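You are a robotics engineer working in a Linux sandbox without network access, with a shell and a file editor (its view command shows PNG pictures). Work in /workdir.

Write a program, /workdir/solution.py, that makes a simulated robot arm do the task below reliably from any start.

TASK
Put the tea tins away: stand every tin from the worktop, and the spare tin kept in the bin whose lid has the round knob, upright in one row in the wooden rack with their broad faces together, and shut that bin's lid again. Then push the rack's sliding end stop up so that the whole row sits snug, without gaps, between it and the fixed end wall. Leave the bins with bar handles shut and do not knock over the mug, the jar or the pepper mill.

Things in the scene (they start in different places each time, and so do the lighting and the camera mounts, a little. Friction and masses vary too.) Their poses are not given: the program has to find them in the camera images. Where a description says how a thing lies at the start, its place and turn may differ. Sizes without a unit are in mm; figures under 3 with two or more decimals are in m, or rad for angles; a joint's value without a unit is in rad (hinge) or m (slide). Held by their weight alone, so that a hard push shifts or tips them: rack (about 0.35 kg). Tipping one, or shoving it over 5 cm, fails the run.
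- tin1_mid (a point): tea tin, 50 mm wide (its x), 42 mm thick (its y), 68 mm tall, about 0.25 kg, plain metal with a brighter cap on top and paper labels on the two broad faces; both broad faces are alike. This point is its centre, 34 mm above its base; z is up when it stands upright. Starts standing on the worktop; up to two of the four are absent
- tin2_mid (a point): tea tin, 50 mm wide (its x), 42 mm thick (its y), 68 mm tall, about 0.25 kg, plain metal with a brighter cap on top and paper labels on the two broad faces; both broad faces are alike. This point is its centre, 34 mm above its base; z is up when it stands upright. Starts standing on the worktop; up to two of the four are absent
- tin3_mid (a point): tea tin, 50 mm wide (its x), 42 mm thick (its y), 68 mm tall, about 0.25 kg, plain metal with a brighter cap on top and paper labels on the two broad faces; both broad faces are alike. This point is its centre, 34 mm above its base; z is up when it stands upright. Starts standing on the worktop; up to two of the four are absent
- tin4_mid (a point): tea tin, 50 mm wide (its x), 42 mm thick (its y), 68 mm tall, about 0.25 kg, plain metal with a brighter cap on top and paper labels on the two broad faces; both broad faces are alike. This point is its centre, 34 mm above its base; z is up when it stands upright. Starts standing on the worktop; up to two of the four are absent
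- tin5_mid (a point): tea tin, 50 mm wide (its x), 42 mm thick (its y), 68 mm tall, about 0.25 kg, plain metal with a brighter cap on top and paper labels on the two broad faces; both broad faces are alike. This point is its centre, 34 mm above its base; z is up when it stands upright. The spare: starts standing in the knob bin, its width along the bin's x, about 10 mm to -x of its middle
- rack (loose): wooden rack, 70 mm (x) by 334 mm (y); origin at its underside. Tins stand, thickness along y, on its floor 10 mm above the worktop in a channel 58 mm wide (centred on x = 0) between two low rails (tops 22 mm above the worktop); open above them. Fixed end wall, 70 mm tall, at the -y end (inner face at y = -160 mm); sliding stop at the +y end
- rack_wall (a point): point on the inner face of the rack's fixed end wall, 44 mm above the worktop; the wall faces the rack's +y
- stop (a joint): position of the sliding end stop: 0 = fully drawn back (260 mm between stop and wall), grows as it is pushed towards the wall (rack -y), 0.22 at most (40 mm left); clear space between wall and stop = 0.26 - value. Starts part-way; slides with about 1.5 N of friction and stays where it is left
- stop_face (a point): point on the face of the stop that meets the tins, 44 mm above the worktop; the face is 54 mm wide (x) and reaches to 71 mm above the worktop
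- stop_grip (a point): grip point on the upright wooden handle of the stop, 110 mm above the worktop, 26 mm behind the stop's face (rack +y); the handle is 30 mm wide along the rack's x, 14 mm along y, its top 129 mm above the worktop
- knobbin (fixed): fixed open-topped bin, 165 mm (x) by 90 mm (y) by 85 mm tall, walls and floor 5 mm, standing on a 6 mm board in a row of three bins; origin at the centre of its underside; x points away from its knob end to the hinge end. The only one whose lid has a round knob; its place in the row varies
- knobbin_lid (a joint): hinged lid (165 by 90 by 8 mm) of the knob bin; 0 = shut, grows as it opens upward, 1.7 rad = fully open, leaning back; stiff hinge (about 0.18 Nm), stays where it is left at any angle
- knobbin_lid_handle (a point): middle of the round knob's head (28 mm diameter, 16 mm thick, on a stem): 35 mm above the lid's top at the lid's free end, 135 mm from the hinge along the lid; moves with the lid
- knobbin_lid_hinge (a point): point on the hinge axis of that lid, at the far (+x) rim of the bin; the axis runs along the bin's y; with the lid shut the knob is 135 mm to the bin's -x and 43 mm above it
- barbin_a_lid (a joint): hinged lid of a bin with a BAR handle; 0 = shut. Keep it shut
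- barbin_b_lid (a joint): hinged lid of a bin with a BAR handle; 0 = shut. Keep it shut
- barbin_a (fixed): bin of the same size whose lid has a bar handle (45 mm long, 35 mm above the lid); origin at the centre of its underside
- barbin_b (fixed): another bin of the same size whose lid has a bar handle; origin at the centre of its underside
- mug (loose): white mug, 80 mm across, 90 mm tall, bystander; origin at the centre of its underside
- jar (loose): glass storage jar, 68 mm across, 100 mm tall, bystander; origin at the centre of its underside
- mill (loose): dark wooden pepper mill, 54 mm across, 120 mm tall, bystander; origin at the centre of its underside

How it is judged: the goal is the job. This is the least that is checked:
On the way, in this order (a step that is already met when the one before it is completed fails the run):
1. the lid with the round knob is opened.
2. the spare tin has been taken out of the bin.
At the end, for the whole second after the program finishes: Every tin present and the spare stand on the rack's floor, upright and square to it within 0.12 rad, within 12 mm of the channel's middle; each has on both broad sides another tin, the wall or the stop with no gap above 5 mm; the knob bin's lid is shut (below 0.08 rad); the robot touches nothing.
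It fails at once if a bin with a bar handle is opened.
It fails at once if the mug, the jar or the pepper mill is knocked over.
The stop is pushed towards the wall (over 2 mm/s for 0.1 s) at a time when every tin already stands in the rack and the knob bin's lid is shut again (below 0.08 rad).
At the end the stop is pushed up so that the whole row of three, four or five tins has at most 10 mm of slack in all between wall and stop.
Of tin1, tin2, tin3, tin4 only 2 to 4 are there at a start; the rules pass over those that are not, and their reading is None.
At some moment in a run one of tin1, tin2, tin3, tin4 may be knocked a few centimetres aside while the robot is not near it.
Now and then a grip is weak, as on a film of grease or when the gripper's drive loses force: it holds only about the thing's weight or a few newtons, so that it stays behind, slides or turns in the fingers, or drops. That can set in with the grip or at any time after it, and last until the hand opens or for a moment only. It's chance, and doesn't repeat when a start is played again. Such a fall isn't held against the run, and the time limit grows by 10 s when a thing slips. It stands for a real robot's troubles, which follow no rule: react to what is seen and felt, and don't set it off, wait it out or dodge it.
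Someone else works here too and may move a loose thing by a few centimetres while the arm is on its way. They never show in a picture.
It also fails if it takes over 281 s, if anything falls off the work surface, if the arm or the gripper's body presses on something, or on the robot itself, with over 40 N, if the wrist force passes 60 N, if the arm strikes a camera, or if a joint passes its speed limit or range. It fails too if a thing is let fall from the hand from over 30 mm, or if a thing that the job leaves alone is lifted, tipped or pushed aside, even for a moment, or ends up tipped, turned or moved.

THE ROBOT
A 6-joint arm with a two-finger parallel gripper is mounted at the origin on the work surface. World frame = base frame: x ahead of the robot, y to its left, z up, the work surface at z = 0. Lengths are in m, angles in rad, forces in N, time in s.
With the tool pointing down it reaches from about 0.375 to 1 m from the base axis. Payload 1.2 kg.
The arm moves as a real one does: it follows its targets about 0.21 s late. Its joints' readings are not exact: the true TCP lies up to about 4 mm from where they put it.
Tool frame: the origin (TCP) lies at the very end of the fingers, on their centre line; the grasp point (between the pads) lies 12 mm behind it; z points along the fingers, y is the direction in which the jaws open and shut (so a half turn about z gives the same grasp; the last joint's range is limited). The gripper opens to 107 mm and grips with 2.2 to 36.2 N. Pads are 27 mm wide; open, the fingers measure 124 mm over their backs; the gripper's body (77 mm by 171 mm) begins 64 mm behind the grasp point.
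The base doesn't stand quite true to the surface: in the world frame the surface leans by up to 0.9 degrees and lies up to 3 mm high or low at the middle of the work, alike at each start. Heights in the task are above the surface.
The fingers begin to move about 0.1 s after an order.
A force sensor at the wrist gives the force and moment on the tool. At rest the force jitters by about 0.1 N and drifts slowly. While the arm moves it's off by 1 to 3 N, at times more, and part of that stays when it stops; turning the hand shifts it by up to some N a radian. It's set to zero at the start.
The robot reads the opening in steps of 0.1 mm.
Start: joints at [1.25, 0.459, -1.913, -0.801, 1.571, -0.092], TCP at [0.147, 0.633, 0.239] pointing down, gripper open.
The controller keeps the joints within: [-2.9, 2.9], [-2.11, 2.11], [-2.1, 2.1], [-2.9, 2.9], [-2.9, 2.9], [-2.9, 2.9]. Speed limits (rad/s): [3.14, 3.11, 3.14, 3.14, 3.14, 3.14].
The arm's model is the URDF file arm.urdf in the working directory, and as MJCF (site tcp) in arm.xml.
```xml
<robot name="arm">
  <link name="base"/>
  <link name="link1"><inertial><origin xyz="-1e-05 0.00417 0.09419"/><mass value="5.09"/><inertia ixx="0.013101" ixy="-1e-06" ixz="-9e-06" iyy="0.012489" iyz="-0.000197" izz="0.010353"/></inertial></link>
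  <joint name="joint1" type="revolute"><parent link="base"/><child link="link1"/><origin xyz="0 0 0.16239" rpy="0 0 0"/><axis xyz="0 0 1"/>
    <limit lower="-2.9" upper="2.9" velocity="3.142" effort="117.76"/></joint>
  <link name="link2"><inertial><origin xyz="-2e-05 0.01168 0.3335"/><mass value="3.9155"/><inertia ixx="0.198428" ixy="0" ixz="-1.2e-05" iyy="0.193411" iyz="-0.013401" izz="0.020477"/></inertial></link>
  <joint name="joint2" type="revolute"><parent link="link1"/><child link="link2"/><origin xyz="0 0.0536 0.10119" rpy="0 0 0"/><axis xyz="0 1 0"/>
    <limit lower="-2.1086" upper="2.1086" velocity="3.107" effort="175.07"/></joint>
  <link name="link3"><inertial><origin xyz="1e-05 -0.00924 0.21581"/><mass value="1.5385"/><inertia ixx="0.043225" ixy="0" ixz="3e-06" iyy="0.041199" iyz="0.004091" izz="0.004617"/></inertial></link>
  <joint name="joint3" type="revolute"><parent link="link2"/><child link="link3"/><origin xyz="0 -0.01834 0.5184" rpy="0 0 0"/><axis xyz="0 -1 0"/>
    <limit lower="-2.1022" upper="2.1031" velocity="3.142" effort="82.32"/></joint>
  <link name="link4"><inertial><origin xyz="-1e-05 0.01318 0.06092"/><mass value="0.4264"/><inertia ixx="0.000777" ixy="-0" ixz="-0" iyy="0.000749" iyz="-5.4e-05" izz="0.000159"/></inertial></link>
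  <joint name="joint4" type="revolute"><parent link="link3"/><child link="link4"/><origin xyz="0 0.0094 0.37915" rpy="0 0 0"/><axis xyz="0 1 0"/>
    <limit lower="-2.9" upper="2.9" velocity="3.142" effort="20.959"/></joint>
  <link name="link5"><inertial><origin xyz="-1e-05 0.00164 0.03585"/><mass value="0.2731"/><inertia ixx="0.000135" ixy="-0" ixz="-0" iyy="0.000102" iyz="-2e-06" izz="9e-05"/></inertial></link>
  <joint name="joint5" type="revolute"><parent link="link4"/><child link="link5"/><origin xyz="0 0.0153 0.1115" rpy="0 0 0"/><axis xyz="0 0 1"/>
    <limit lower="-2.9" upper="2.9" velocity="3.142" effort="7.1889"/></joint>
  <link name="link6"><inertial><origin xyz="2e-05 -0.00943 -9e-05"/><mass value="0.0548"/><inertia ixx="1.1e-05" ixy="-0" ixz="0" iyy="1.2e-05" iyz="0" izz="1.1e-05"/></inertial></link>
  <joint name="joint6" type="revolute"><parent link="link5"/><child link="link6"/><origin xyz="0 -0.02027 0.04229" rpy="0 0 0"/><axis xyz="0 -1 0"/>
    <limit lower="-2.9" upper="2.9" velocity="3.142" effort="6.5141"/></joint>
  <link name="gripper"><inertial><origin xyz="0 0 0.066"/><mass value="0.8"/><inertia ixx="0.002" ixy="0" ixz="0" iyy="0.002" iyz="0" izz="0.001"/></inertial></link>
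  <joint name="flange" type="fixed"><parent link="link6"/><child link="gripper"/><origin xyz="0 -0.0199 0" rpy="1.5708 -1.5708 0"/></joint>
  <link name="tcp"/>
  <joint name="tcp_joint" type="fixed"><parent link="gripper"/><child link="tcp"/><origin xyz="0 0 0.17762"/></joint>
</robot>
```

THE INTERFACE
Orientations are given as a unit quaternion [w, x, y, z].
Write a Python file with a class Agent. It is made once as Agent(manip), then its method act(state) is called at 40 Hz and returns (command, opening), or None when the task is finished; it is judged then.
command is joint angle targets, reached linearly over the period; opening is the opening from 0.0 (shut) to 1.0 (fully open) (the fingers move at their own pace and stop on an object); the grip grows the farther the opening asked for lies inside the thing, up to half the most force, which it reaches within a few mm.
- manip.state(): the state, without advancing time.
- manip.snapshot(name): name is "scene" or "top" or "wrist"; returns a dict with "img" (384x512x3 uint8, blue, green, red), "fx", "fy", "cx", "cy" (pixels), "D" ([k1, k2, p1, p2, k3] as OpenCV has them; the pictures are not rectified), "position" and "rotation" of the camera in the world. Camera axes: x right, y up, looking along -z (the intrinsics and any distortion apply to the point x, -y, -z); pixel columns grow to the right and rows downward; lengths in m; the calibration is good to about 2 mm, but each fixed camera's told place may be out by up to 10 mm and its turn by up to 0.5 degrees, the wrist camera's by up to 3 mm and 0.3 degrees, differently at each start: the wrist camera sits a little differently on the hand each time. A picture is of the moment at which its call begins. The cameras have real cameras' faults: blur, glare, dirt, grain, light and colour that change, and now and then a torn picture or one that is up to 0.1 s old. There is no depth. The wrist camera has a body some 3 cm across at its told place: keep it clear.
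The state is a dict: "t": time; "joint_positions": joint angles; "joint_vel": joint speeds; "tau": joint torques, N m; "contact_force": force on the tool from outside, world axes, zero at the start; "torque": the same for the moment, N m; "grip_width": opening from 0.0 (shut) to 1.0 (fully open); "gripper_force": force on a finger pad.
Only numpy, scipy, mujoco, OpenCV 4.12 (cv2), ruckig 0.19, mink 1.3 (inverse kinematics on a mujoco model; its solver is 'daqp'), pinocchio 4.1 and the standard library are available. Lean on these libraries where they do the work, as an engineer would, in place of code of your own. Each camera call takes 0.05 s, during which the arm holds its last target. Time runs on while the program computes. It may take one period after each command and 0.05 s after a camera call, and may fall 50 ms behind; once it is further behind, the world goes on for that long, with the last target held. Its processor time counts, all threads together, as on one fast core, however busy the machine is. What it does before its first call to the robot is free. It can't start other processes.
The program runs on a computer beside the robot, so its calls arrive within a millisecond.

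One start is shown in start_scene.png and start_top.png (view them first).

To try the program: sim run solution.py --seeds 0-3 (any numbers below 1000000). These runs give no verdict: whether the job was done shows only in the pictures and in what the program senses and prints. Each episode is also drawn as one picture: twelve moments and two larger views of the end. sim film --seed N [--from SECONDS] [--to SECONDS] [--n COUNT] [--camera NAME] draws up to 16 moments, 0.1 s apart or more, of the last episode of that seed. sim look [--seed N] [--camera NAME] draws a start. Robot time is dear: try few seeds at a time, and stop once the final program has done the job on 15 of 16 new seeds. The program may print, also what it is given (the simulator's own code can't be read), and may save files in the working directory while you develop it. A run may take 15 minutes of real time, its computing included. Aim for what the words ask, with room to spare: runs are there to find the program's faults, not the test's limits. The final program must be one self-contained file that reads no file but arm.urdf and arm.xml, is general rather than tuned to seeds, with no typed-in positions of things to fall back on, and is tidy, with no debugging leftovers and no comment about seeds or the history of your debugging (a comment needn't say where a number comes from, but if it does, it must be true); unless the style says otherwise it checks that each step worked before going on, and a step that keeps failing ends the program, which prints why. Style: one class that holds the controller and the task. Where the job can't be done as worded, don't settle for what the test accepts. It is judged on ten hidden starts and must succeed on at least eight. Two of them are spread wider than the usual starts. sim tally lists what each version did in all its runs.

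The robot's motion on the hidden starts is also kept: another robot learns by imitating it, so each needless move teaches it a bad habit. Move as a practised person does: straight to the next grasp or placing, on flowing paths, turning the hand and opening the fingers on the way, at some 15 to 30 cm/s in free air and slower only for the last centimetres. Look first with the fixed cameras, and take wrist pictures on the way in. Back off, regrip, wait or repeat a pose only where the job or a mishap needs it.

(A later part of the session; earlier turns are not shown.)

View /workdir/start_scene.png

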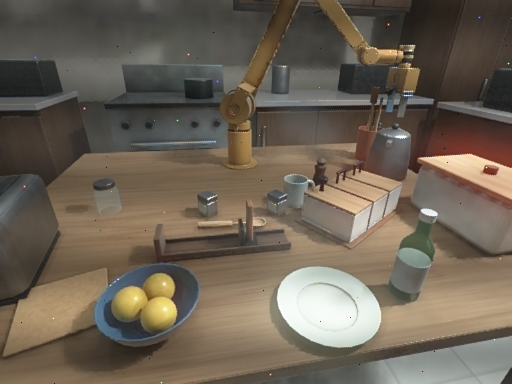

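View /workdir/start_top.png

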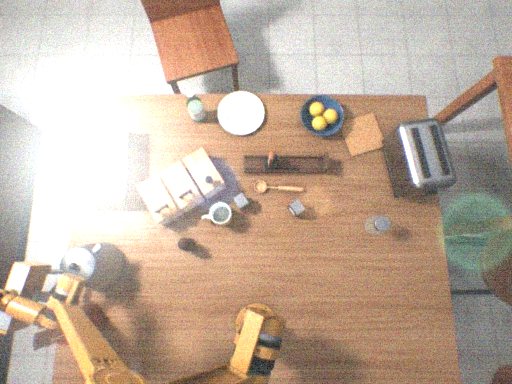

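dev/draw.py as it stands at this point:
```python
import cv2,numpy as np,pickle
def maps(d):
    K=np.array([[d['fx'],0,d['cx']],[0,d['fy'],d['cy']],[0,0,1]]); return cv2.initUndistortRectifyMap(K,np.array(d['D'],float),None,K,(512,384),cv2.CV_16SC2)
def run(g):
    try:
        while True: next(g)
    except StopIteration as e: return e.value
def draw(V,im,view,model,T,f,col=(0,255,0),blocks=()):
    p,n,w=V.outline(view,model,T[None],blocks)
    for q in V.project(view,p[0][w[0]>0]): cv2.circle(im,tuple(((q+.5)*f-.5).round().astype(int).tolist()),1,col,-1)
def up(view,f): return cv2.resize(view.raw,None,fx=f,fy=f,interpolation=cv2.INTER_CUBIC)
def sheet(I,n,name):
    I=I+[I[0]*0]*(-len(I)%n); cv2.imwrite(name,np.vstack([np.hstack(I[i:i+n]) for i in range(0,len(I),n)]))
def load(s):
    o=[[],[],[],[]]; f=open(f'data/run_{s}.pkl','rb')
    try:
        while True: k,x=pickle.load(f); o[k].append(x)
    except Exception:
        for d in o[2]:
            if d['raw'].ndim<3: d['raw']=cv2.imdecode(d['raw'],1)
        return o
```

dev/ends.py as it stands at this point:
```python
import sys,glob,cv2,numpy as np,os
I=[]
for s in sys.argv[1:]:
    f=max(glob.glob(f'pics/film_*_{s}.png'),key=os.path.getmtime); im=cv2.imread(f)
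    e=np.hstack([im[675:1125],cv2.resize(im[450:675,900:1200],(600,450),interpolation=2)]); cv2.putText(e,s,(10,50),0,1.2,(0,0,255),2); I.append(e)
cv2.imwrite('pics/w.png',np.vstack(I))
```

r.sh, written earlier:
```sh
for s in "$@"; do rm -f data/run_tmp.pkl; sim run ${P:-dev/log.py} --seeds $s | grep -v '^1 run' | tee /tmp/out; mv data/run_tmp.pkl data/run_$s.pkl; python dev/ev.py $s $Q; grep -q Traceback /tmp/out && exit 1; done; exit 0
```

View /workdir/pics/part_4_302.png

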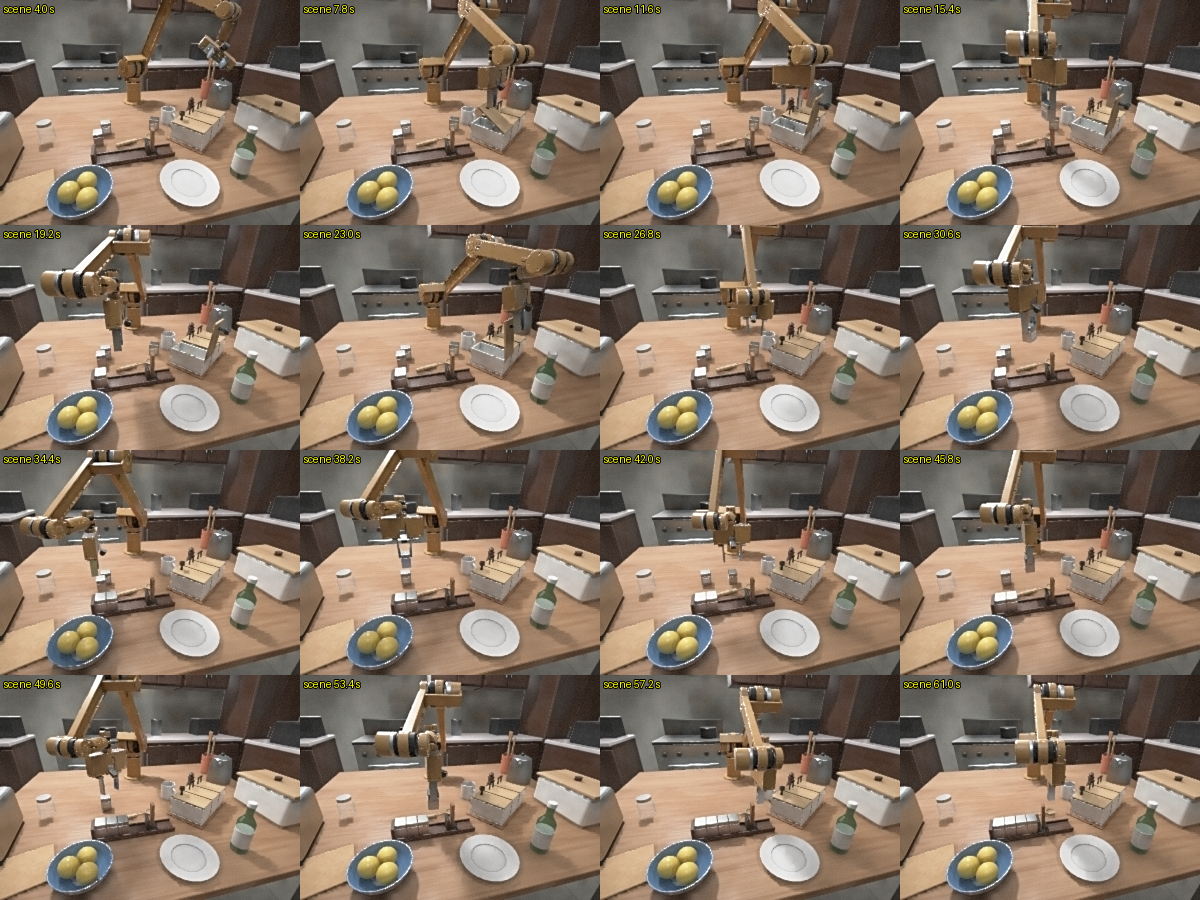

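```bash
cd /workdir && export OPENBLAS_NUM_THREADS=1; bash dev/r.sh 302 2>&1 | cut -c1-170 | tail -90; cat dev/tr.py
```

```text
seed 302: ran (66.39 s, 0.22 s of it while the program computed)
  peaks (forces smoothed over 0.04 s; joint_speed as a share of its limit): {'wrist_N': 25.06, 'joint_speed': 0.48}; upsets: ['tin1 was moved 35 mm at 15.9 s']
  printed:
    A tin slipped from the fingers at 45.1 s.
    Done: 4 tins stand snug in the rack and the lid is shut.
    CHECK n 4 x [-0.9 -0.9 -0.7  0.2] gaps [ 1.4  0.3 -0.1 -0.1 -0.5] yaw [0. 0. 0. 0.] s [0.97 0.97 0.96 0.95] slack 1.0 lid 0.000
seed 302 drawn, picture: /workdir/pics/film_115_302.png
    5.54 home_in 3.15s True 
    9.39 swing_lid 7.00s None 1.67
    11.87 home_in 2.47s True 
    13.12 pick 3.72s True ({'crosswise': False, 'width': 0.05, 'lean': 0.0, 'depth': 0.022, 'margin': 0.008, 'slide': 0}, ([0.05 , 0.042, 0.068]))
    16.22 home_in 3.10s True 
    17.84 press 1.62s True 
    17.84 lower_into_rack 1.62s True ('base', ([   0.3, -138.3,    9.9]), 'held', ([-0.4,  4.3, 50.1]), ([ 0.003, -0.088]))
    18.09 place 4.97s None (([   0.3, -138.6]), 'stop', (38.0))
    20.59 home_in 2.50s True 
    24.69 swing_lid 6.60s None 0.0
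    26.69 home_in 2.00s True 
    27.92 pick 3.22s True ({'crosswise': False, 'width': 0.05, 'lean': 0.0, 'depth': 0.022, 'margin': 0.008, 'slide': 0}, ([0.05 , 0.042, 0.068]))
    31.04 home_in 3.12s True 
    32.67 press 1.62s True 
    32.67 lower_into_rack 1.62s True ('base', ([ -0. , -95.3,   9.4]), 'held', ([-0. , -0.1, 46. ]), ([-0.004,  0.004]))
    32.92 place 5.00s None (([  0.1, -95.8]), 'stop', (38.0))
    35.47 home_in 2.55s True 
    36.67 pick 3.75s True ({'crosswise': True, 'width': 0.042, 'lean': 0.0, 'depth': 0.022, 'margin': 0.008, 'slide': 0}, ([0.05 , 0.042, 0.068]))
    39.94 press 0.90s True 
    40.44 set_down 3.77s None 
    42.04 search_near (([0.05 , 0.042, 0.068]), False, np.float32(0.91), ([ 0.454, -0.069,  0.   ]), (0.0))
    42.04 recover 1.60s None 
    43.29 home_in 1.25s True 
    44.52 pick 2.48s True ({'crosswise': False, 'width': 0.05, 'lean': 0.0, 'depth': 0.022, 'margin': 0.008, 'slide': 0}, ([0.05 , 0.042, 0.068]))
    46.02 search_near (([0.05 , 0.042, 0.068]), False, np.float32(0.84), ([ 0.455, -0.068,  0.   ]), (0.0))
    46.02 recover 0.92s None 
    46.52 home_in 0.50s True 
    47.74 pick 1.73s True ({'crosswise': False, 'width': 0.05, 'lean': 0.0, 'depth': 0.022, 'margin': 0.008, 'slide': 0}, ([0.05 , 0.042, 0.068]))
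    49.32 home_in 1.57s True 
    50.94 press 1.62s True 
    50.94 lower_into_rack 1.62s True ('base', ([ -0. , -53.1,   9.4]), 'held', ([ 0.2,  0.1, 46.3]), ([-0.001,  0.   ]))
    51.19 place 3.45s None (([  0. , -53.4]), 'stop', (38.0))
    53.24 home_in 2.05s True 
    54.49 pick 3.30s True ({'crosswise': False, 'width': 0.05, 'lean': 0.0, 'depth': 0.022, 'margin': 0.008, 'slide': 0}, ([0.05 , 0.042, 0.068]))
    56.39 home_in 1.90s True 
    58.02 press 1.62s True 
    58.02 lower_into_rack 1.62s True ('base', ([ -0. , -10.5,   9.8]), 'held', ([-0.2, -0. , 45.9]), ([-0.005,  0.002]))
    58.27 place 3.77s None (([  0. , -10.4]), 'stop', (38.0))
    59.69 home_in 1.42s True 
    63.69 push_stop 5.42s True 
    63.69 end
    cpu [0.037, 0.042, 0.042, 0.08]
import sys; sys.path.insert(0,'dev')
from draw import *
np.set_printoptions(suppress=True,linewidth=200)
L,N,V,E=load(sys.argv[1]); k=int(sys.argv[4]) if len(sys.argv)>4 else 4
for st,r,c,T,C in [l for l in L if float(sys.argv[2])<=l[0]['t']<=float(sys.argv[3])][::k]:
    print('%.2f'%st['t'],(T[:3,3]*1e3).round(1),((C-T)[:3,3]*1e3).round(1),'F',st['contact_force'].round(1),'w %.1f/%.1f g %.1f'%(st['grip_width']*107,r[1]*107 if r else 0,st['gripper_force']),st['tau'][:4].round(1))
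```

```bash
cd /workdir && python - <<'E'
import sys; sys.path.insert(0,'dev')
from draw import *
L,N,V,E=load('302')
print([(round(l[0]['t'],2),round(float(np.linalg.norm(l[0]['contact_force'])),1)) for l in L if np.linalg.norm(l[0]['contact_force'])>11])
E
python dev/tr.py 302 39.0 40.6 2
```

```text
[(22.12, 20.1), (39.94, 19.3), (39.97, 25.3), (39.99, 25.6), (40.02, 28.3), (40.04, 25.5), (50.97, 11.4)]
39.02 [455.1 -69.6 130.2] [ -0.3   0.8 -31.6] F [-1.3  1.4 -3.1] w 42.0/32.0 g 18.1 [  0.9 -22.2   3.7   2. ]
39.07 [455.  -69.5 122.4] [ -0.1   0.7 -29.5] F [-1.7  0.6 -3.4] w 42.0/32.0 g 18.1 [  1.  -23.6   3.6   2.1]
39.12 [454.9 -69.4 115. ] [  0.    0.6 -27.4] F [-1.   0.6 -3.5] w 42.0/32.0 g 18.1 [  1.  -24.6   3.5   2.1]
39.17 [454.8 -69.3 108.1] [  0.1   0.5 -25.5] F [-1.6  0.9 -3.3] w 42.0/32.0 g 18.1 [  1.  -25.1   3.4   2.1]
39.22 [454.8 -69.2 101.7] [  0.1   0.4 -24. ] F [-1.3  0.6 -2.7] w 42.0/32.0 g 18.1 [  1.  -25.1   3.3   2.1]
39.27 [454.8 -69.1  95.8] [  0.1   0.3 -22.8] F [-1.   0.8 -2.5] w 42.0/32.0 g 18.1 [  0.9 -24.7   3.2   2.1]
39.32 [454.8 -69.   90.4] [  0.1   0.2 -21.6] F [-0.5  1.  -2.4] w 42.0/32.0 g 18.1 [  0.9 -24.2   3.1   2.1]
39.37 [454.9 -69.   85.2] [ -0.    0.2 -20.2] F [-1.   0.8 -2.6] w 42.0/32.0 g 18.1 [  0.9 -24.    3.    2.1]
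39.42 [454.9 -68.9  80.3] [ -0.1   0.1 -18.5] F [-1.2  1.2 -2.5] w 42.0/32.0 g 18.1 [  0.9 -24.2   2.9   2.1]
39.47 [455.  -68.9  75.7] [ -0.1   0.1 -16.6] F [-1.   1.  -2.8] w 42.0/32.0 g 18.1 [  0.9 -24.7   2.9   2.1]
39.52 [455.  -68.9  71.4] [ -0.1   0.1 -14.6] F [-1.   1.1 -2.7] w 42.0/32.0 g 18.1 [  0.9 -25.2   2.8   2.1]
39.57 [454.9 -68.8  67.6] [ -0.    0.  -12.7] F [-0.8  0.6 -2.6] w 42.0/32.0 g 18.1 [  0.9 -25.7   2.8   2.1]
39.62 [454.9 -68.8  64.2] [ -0.   0. -11.] F [-1.4  0.6 -2.6] w 42.0/32.0 g 18.1 [  1.  -25.9   2.7   2.1]
39.67 [454.9 -68.8  61.2] [-0.   0.  -9.8] F [-1.3  0.8 -3.2] w 42.0/32.0 g 18.1 [  1.  -25.7   2.7   2.1]
39.72 [454.9 -68.8  58.7] [-0.  0. -9.] F [-1.4  1.3 -2.9] w 42.0/32.0 g 18.1 [  1.  -25.3   2.6   2.1]
39.77 [454.9 -68.8  56.5] [-0.   0.  -8.6] F [-1.5  1.4 -2.7] w 42.0/32.0 g 18.1 [  0.9 -24.8   2.6   2.1]
39.82 [455.  -68.8  54.5] [-0.1  0.  -8.4] F [-1.4  0.7 -2.6] w 42.0/32.0 g 18.1 [  0.9 -24.3   2.5   2.1]
39.87 [455.  -68.8  52.6] [-0.1  0.  -8.2] F [-1.3  1.  -2.5] w 42.0/32.0 g 18.1 [  0.9 -24.    2.5   2.1]
39.92 [455.  -68.8  50.8] [-0.1  0.  -8.1] F [-1.1  0.9 -2.5] w 42.0/32.0 g 18.1 [  0.9 -23.8   2.4   2.1]
39.97 [454.9 -68.9  50.2] [0. 0. 0.] F [ 4.4 -2.4 24.8] w 42.0/72.0 g 18.1 [  0.9 -14.9  -1.   -0.4]
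40.02 [454.9 -69.   50.2] [-0.   0.1  0.1] F [ 2.4 -2.  28.1] w 42.0/72.0 g 18.1 [  0.9 -14.1  -0.2  -1.1]
40.07 [455.3 -69.   49.4] [-0.4  0.1  0.9] F [-1.1  0.8 -2.9] w 43.4/72.0 g 0.0 [  0.7 -22.7   2.    1.8]
40.12 [455.4 -69.   48.8] [-0.5  0.2  1.5] F [-1.3  0.9 -0.2] w 50.4/72.0 g 0.0 [  0.7 -25.6   2.7   2.2]
40.17 [455.1 -68.9  48.9] [-0.2  0.1  1.4] F [-1.2  1.2 -0.2] w 59.8/72.0 g 0.0 [  0.7 -27.1   2.5   2.2]
40.22 [454.8 -68.8  49. ] [ 0.  -0.   1.3] F [-1.1  1.1 -0.1] w 67.5/72.0 g 0.0 [  0.6 -28.1   2.3   2.1]
40.27 [454.8 -68.8  49.2] [ 0.1 -0.1  1.1] F [-1.2  1.  -0.1] w 70.5/72.0 g 0.0 [  0.6 -28.2   2.3   2.2]
40.32 [454.7 -68.8  49.4] [ 0.2 -0.1  0.9] F [-1.2  0.8 -0.3] w 71.4/72.0 g 0.0 [  0.5 -27.9   2.3   2.2]
40.37 [454.7 -68.8  49.5] [ 0.2 -0.1  0.7] F [-1.3  1.  -0.2] w 71.8/72.0 g 0.0 [  0.5 -27.7   2.3   2.2]
40.42 [454.8 -68.8  49.7] [ 0.1 -0.1  0.5] F [-1.4  1.  -0.2] w 72.0/72.0 g 0.0 [  0.4 -27.5   2.3   2.2]
40.47 [454.8 -68.8  49.9] [ 0.1 -0.1  0.4] F [-1.5  0.9 -0.1] w 72.0/72.0 g 0.0 [  0.4 -27.5   2.3   2.2]
40.52 [454.8 -68.8  50. ] [ 0.1 -0.1  0.7] F [-1.1  1.   0.2] w 72.0/72.0 g 0.0 [  0.3 -27.5   2.3   2.2]
40.57 [454.9 -68.8  50.1] [ 0.  -0.1  1.9] F [-1.2  1.1 -0.4] w 72.0/72.0 g 0.0 [  0.3 -27.6   2.3   2.2]
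```

```bash
cd /workdir && sim run solution.py --seeds 304-307 | grep -v drawn; python dev/ends.py 304 305 306 307
```

View /workdir/pics/w.png

```text
seed 304: ran (68.38 s, 0.25 s of it while the program computed)
  peaks (forces smoothed over 0.04 s; joint_speed as a share of its limit): {'wrist_N': 18.79, 'joint_speed': 0.41}
  printed:
    Done: 5 tins stand snug in the rack and the lid is shut.
seed 305: ran (55.39 s, 0.27 s of it while the program computed)
  peaks (forces smoothed over 0.04 s; joint_speed as a share of its limit): {'wrist_N': 10.97, 'joint_speed': 0.51}; upsets: ['tin1 was moved 32 mm at 15.5 s', 'tin1 knocked at 19.1 s']
  printed:
    Done: 4 tins stand snug in the rack and the lid is shut.
seed 306: ran (66.38 s, 0.2 s of it while the program computed)
  peaks (forces smoothed over 0.04 s; joint_speed as a share of its limit): {'wrist_N': 10.34, 'joint_speed': 0.49}; upsets: ['tin1 was moved 31 mm at 16.5 s']
  printed:
    Done: 5 tins stand snug in the rack and the lid is shut.
seed 307: ran (63.88 s, 0.2 s of it while the program computed)
  peaks (forces smoothed over 0.04 s; joint_speed as a share of its limit): {'wrist_N': 10.99, 'joint_speed': 0.43}
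  printed:
    Done: 5 tins stand snug in the rack and the lid is shut.
4 run
```

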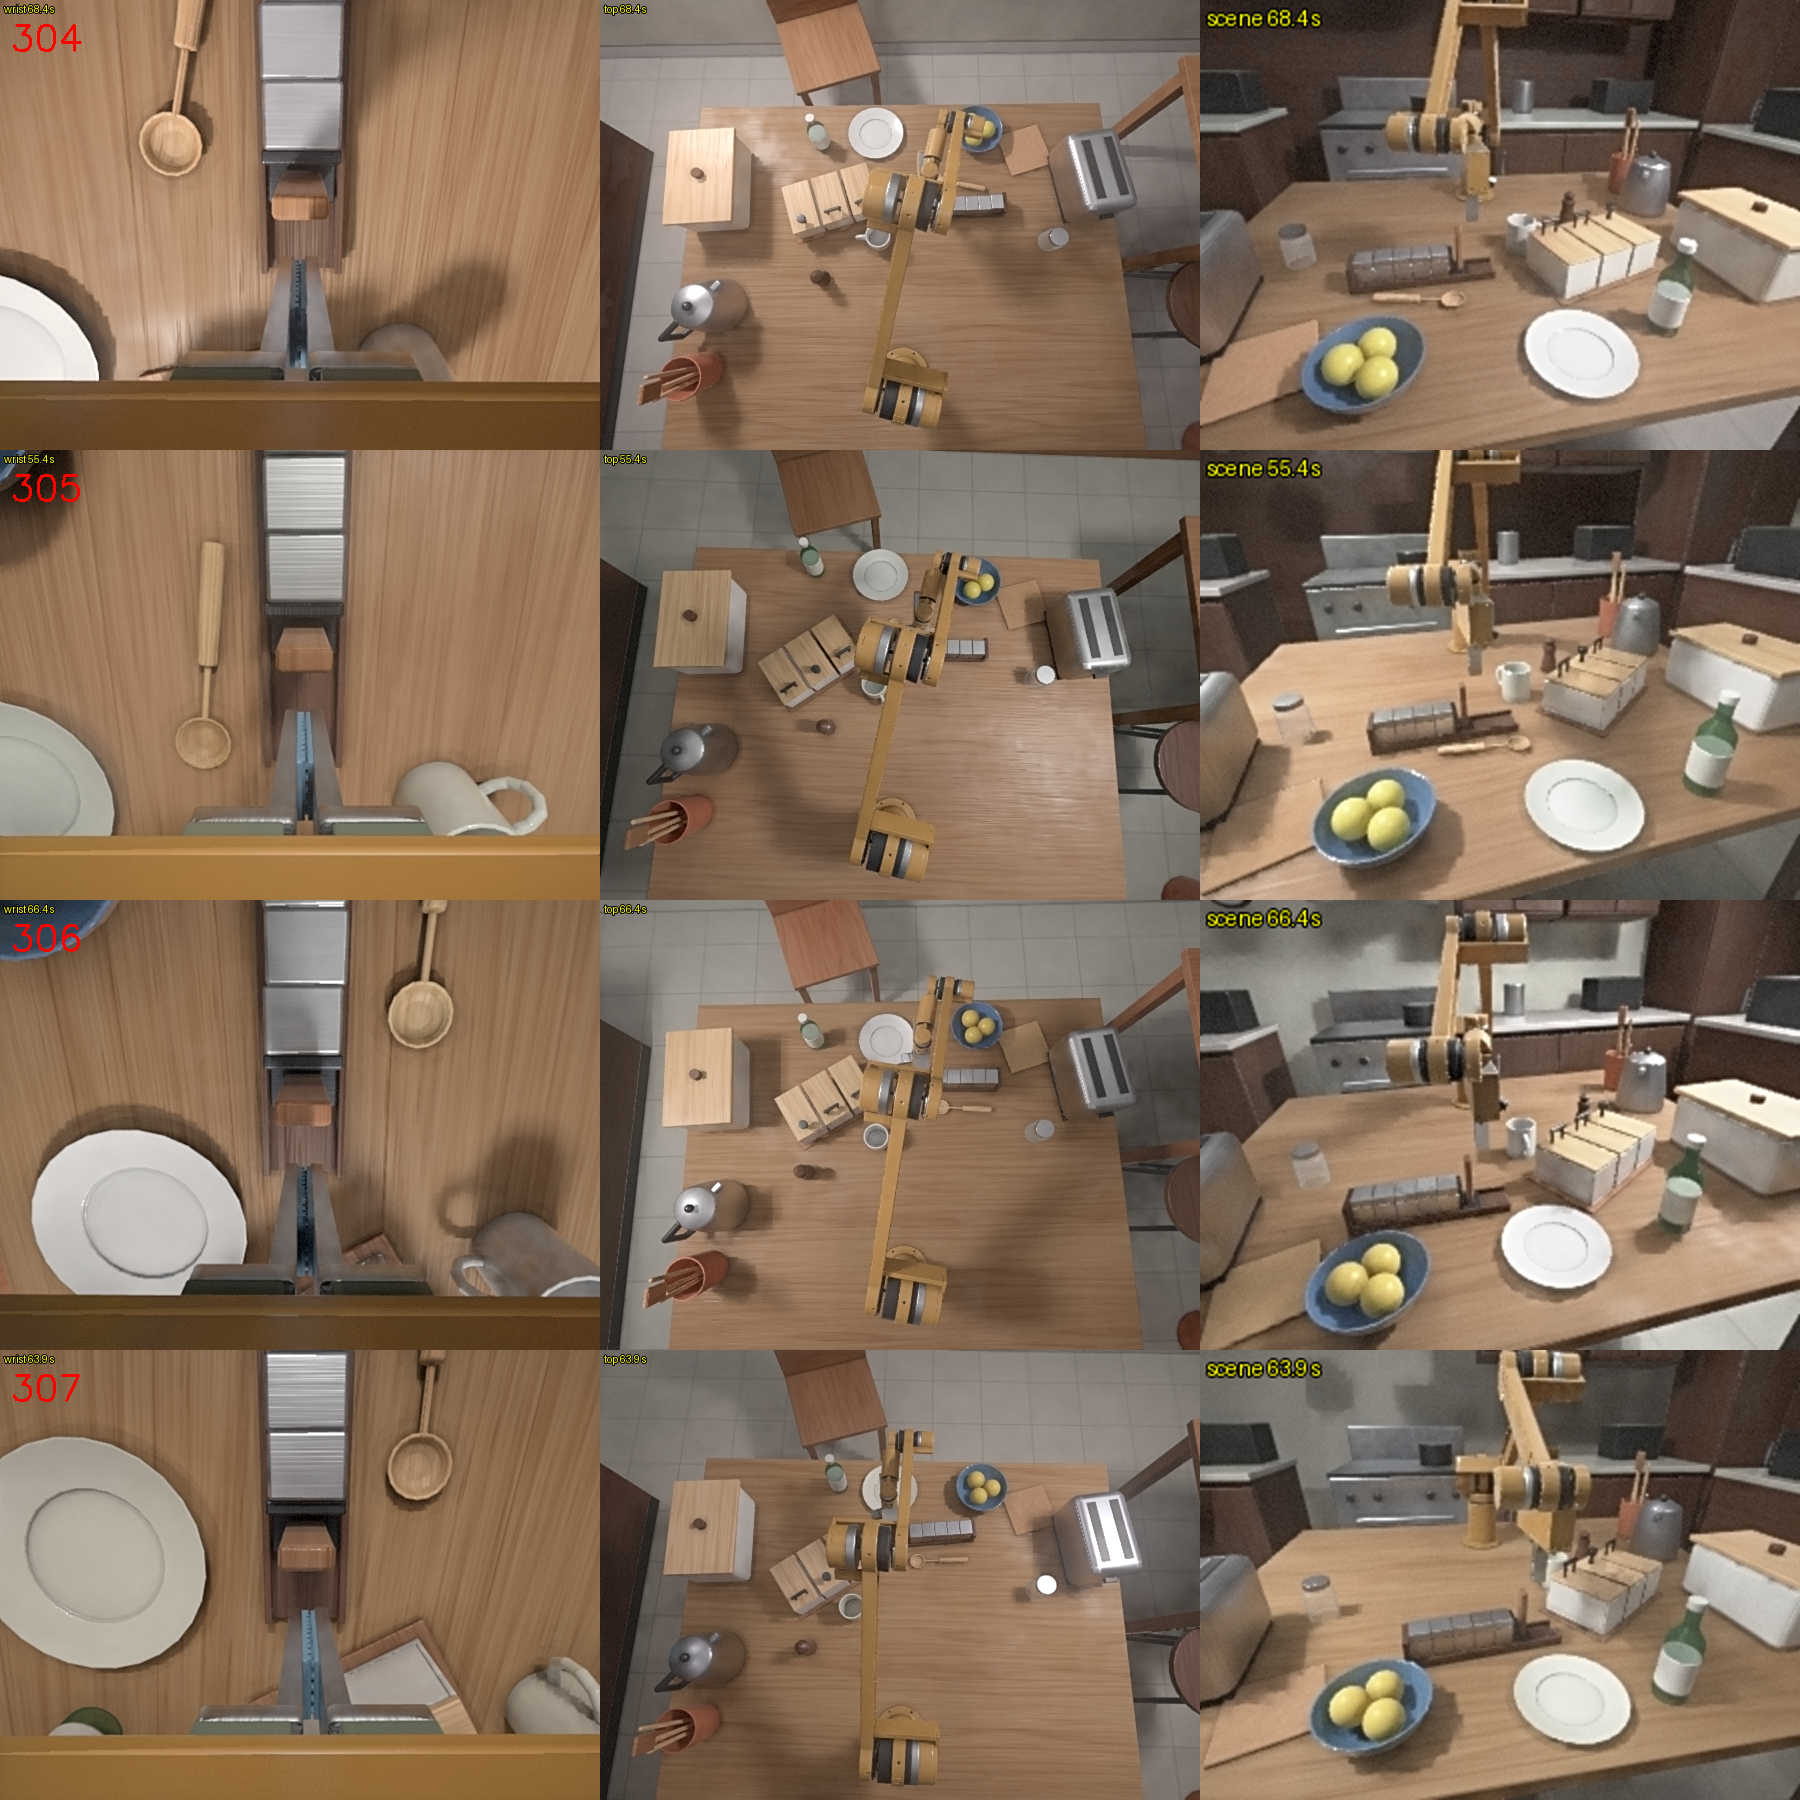

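```bash
cd /workdir && sim run solution.py --seeds 308-311 | grep -v drawn; python dev/ends.py 308 309 310 311
```

View /workdir/pics/w.png

```text
seed 308: ran (54.02 s, 0.22 s of it while the program computed)
  peaks (forces smoothed over 0.04 s; joint_speed as a share of its limit): {'wrist_N': 10.84, 'joint_speed': 0.46}; upsets: ['tin1 was moved 21 mm at 16.5 s']
  printed:
    Done: 4 tins stand snug in the rack and the lid is shut.
seed 309: ran (58.58 s, 0.26 s of it while the program computed)
  peaks (forces smoothed over 0.04 s; joint_speed as a share of its limit): {'wrist_N': 11.66, 'joint_speed': 0.45}; upsets: ['tin1 knocked at 42.8 s']
  printed:
    Done: 4 tins stand snug in the rack and the lid is shut.
seed 310: ran (57.49 s, 0.22 s of it while the program computed)
  peaks (forces smoothed over 0.04 s; joint_speed as a share of its limit): {'wrist_N': 10.24, 'joint_speed': 0.47}
  printed:
    Done: 4 tins stand snug in the rack and the lid is shut.
seed 311: ran (51.25 s, 0.25 s of it while the program computed)
  peaks (forces smoothed over 0.04 s; joint_speed as a share of its limit): {'wrist_N': 10.64, 'joint_speed': 0.42}; upsets: ['tin2 knocked at 35.1 s']
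  printed:
    Done: 3 tins stand snug in the rack and the lid is shut.
4 run
```

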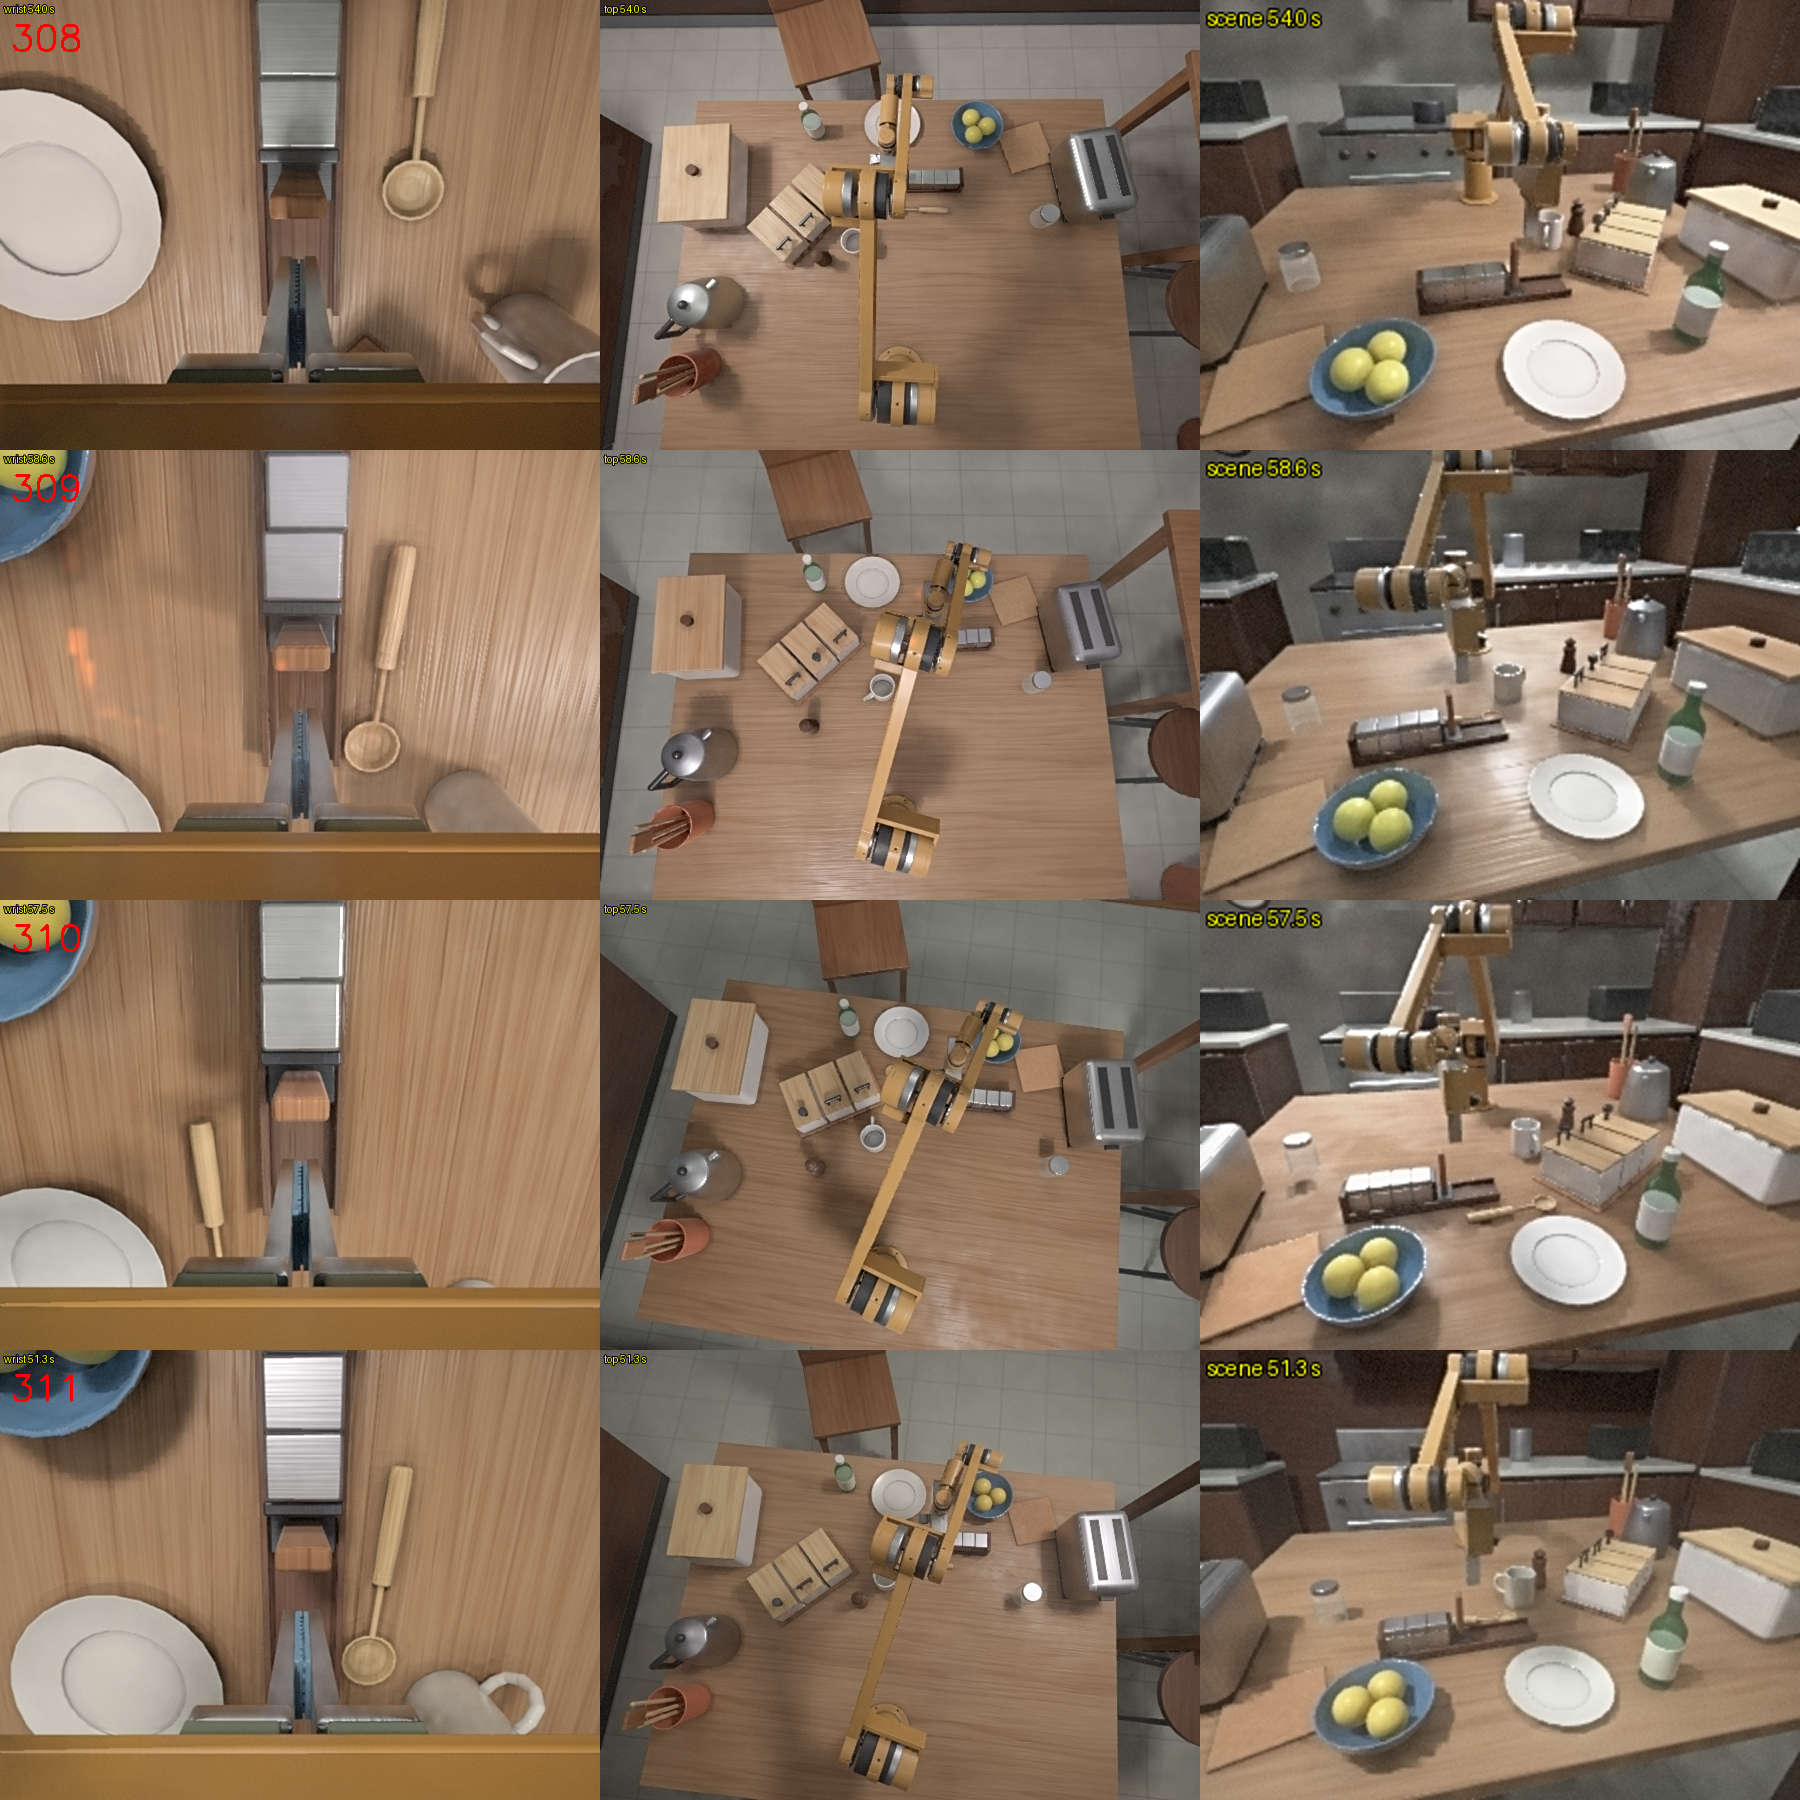

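```bash
cd /workdir && sim run solution.py --seeds 312-315 | grep -v drawn; python dev/ends.py 312 313 314 315
```

View /workdir/pics/w.png

```text
seed 312: ran (62.21 s, 0.21 s of it while the program computed)
  peaks (forces smoothed over 0.04 s; joint_speed as a share of its limit): {'wrist_N': 10.74, 'joint_speed': 0.47}; upsets: ['tin2 knocked at 20.7 s']
  printed:
    Done: 5 tins stand snug in the rack and the lid is shut.
seed 313: ran (63.96 s, 0.21 s of it while the program computed)
  peaks (forces smoothed over 0.04 s; joint_speed as a share of its limit): {'wrist_N': 12.4, 'joint_speed': 0.51}; upsets: ['tin1 was moved 16 mm at 15.9 s', 'tin4 knocked at 52.8 s']
  printed:
    Done: 5 tins stand snug in the rack and the lid is shut.
seed 314: ran (113.62 s, 0.22 s of it while the program computed)
  peaks (forces smoothed over 0.04 s; joint_speed as a share of its limit): {'wrist_N': 9.91, 'joint_speed': 0.52}; upsets: ['tin1 was moved 18 mm at 5.9 s', 'tin3 knocked at 36.4 s']
  printed:
    Giving up: the tins keep failing to go into the rack.
seed 315: ran (56.59 s, 0.27 s of it while the program computed)
  peaks (forces smoothed over 0.04 s; joint_speed as a share of its limit): {'wrist_N': 12.24, 'joint_speed': 0.46}
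  printed:
    Done: 4 tins stand snug in the rack and the lid is shut.
4 run
```

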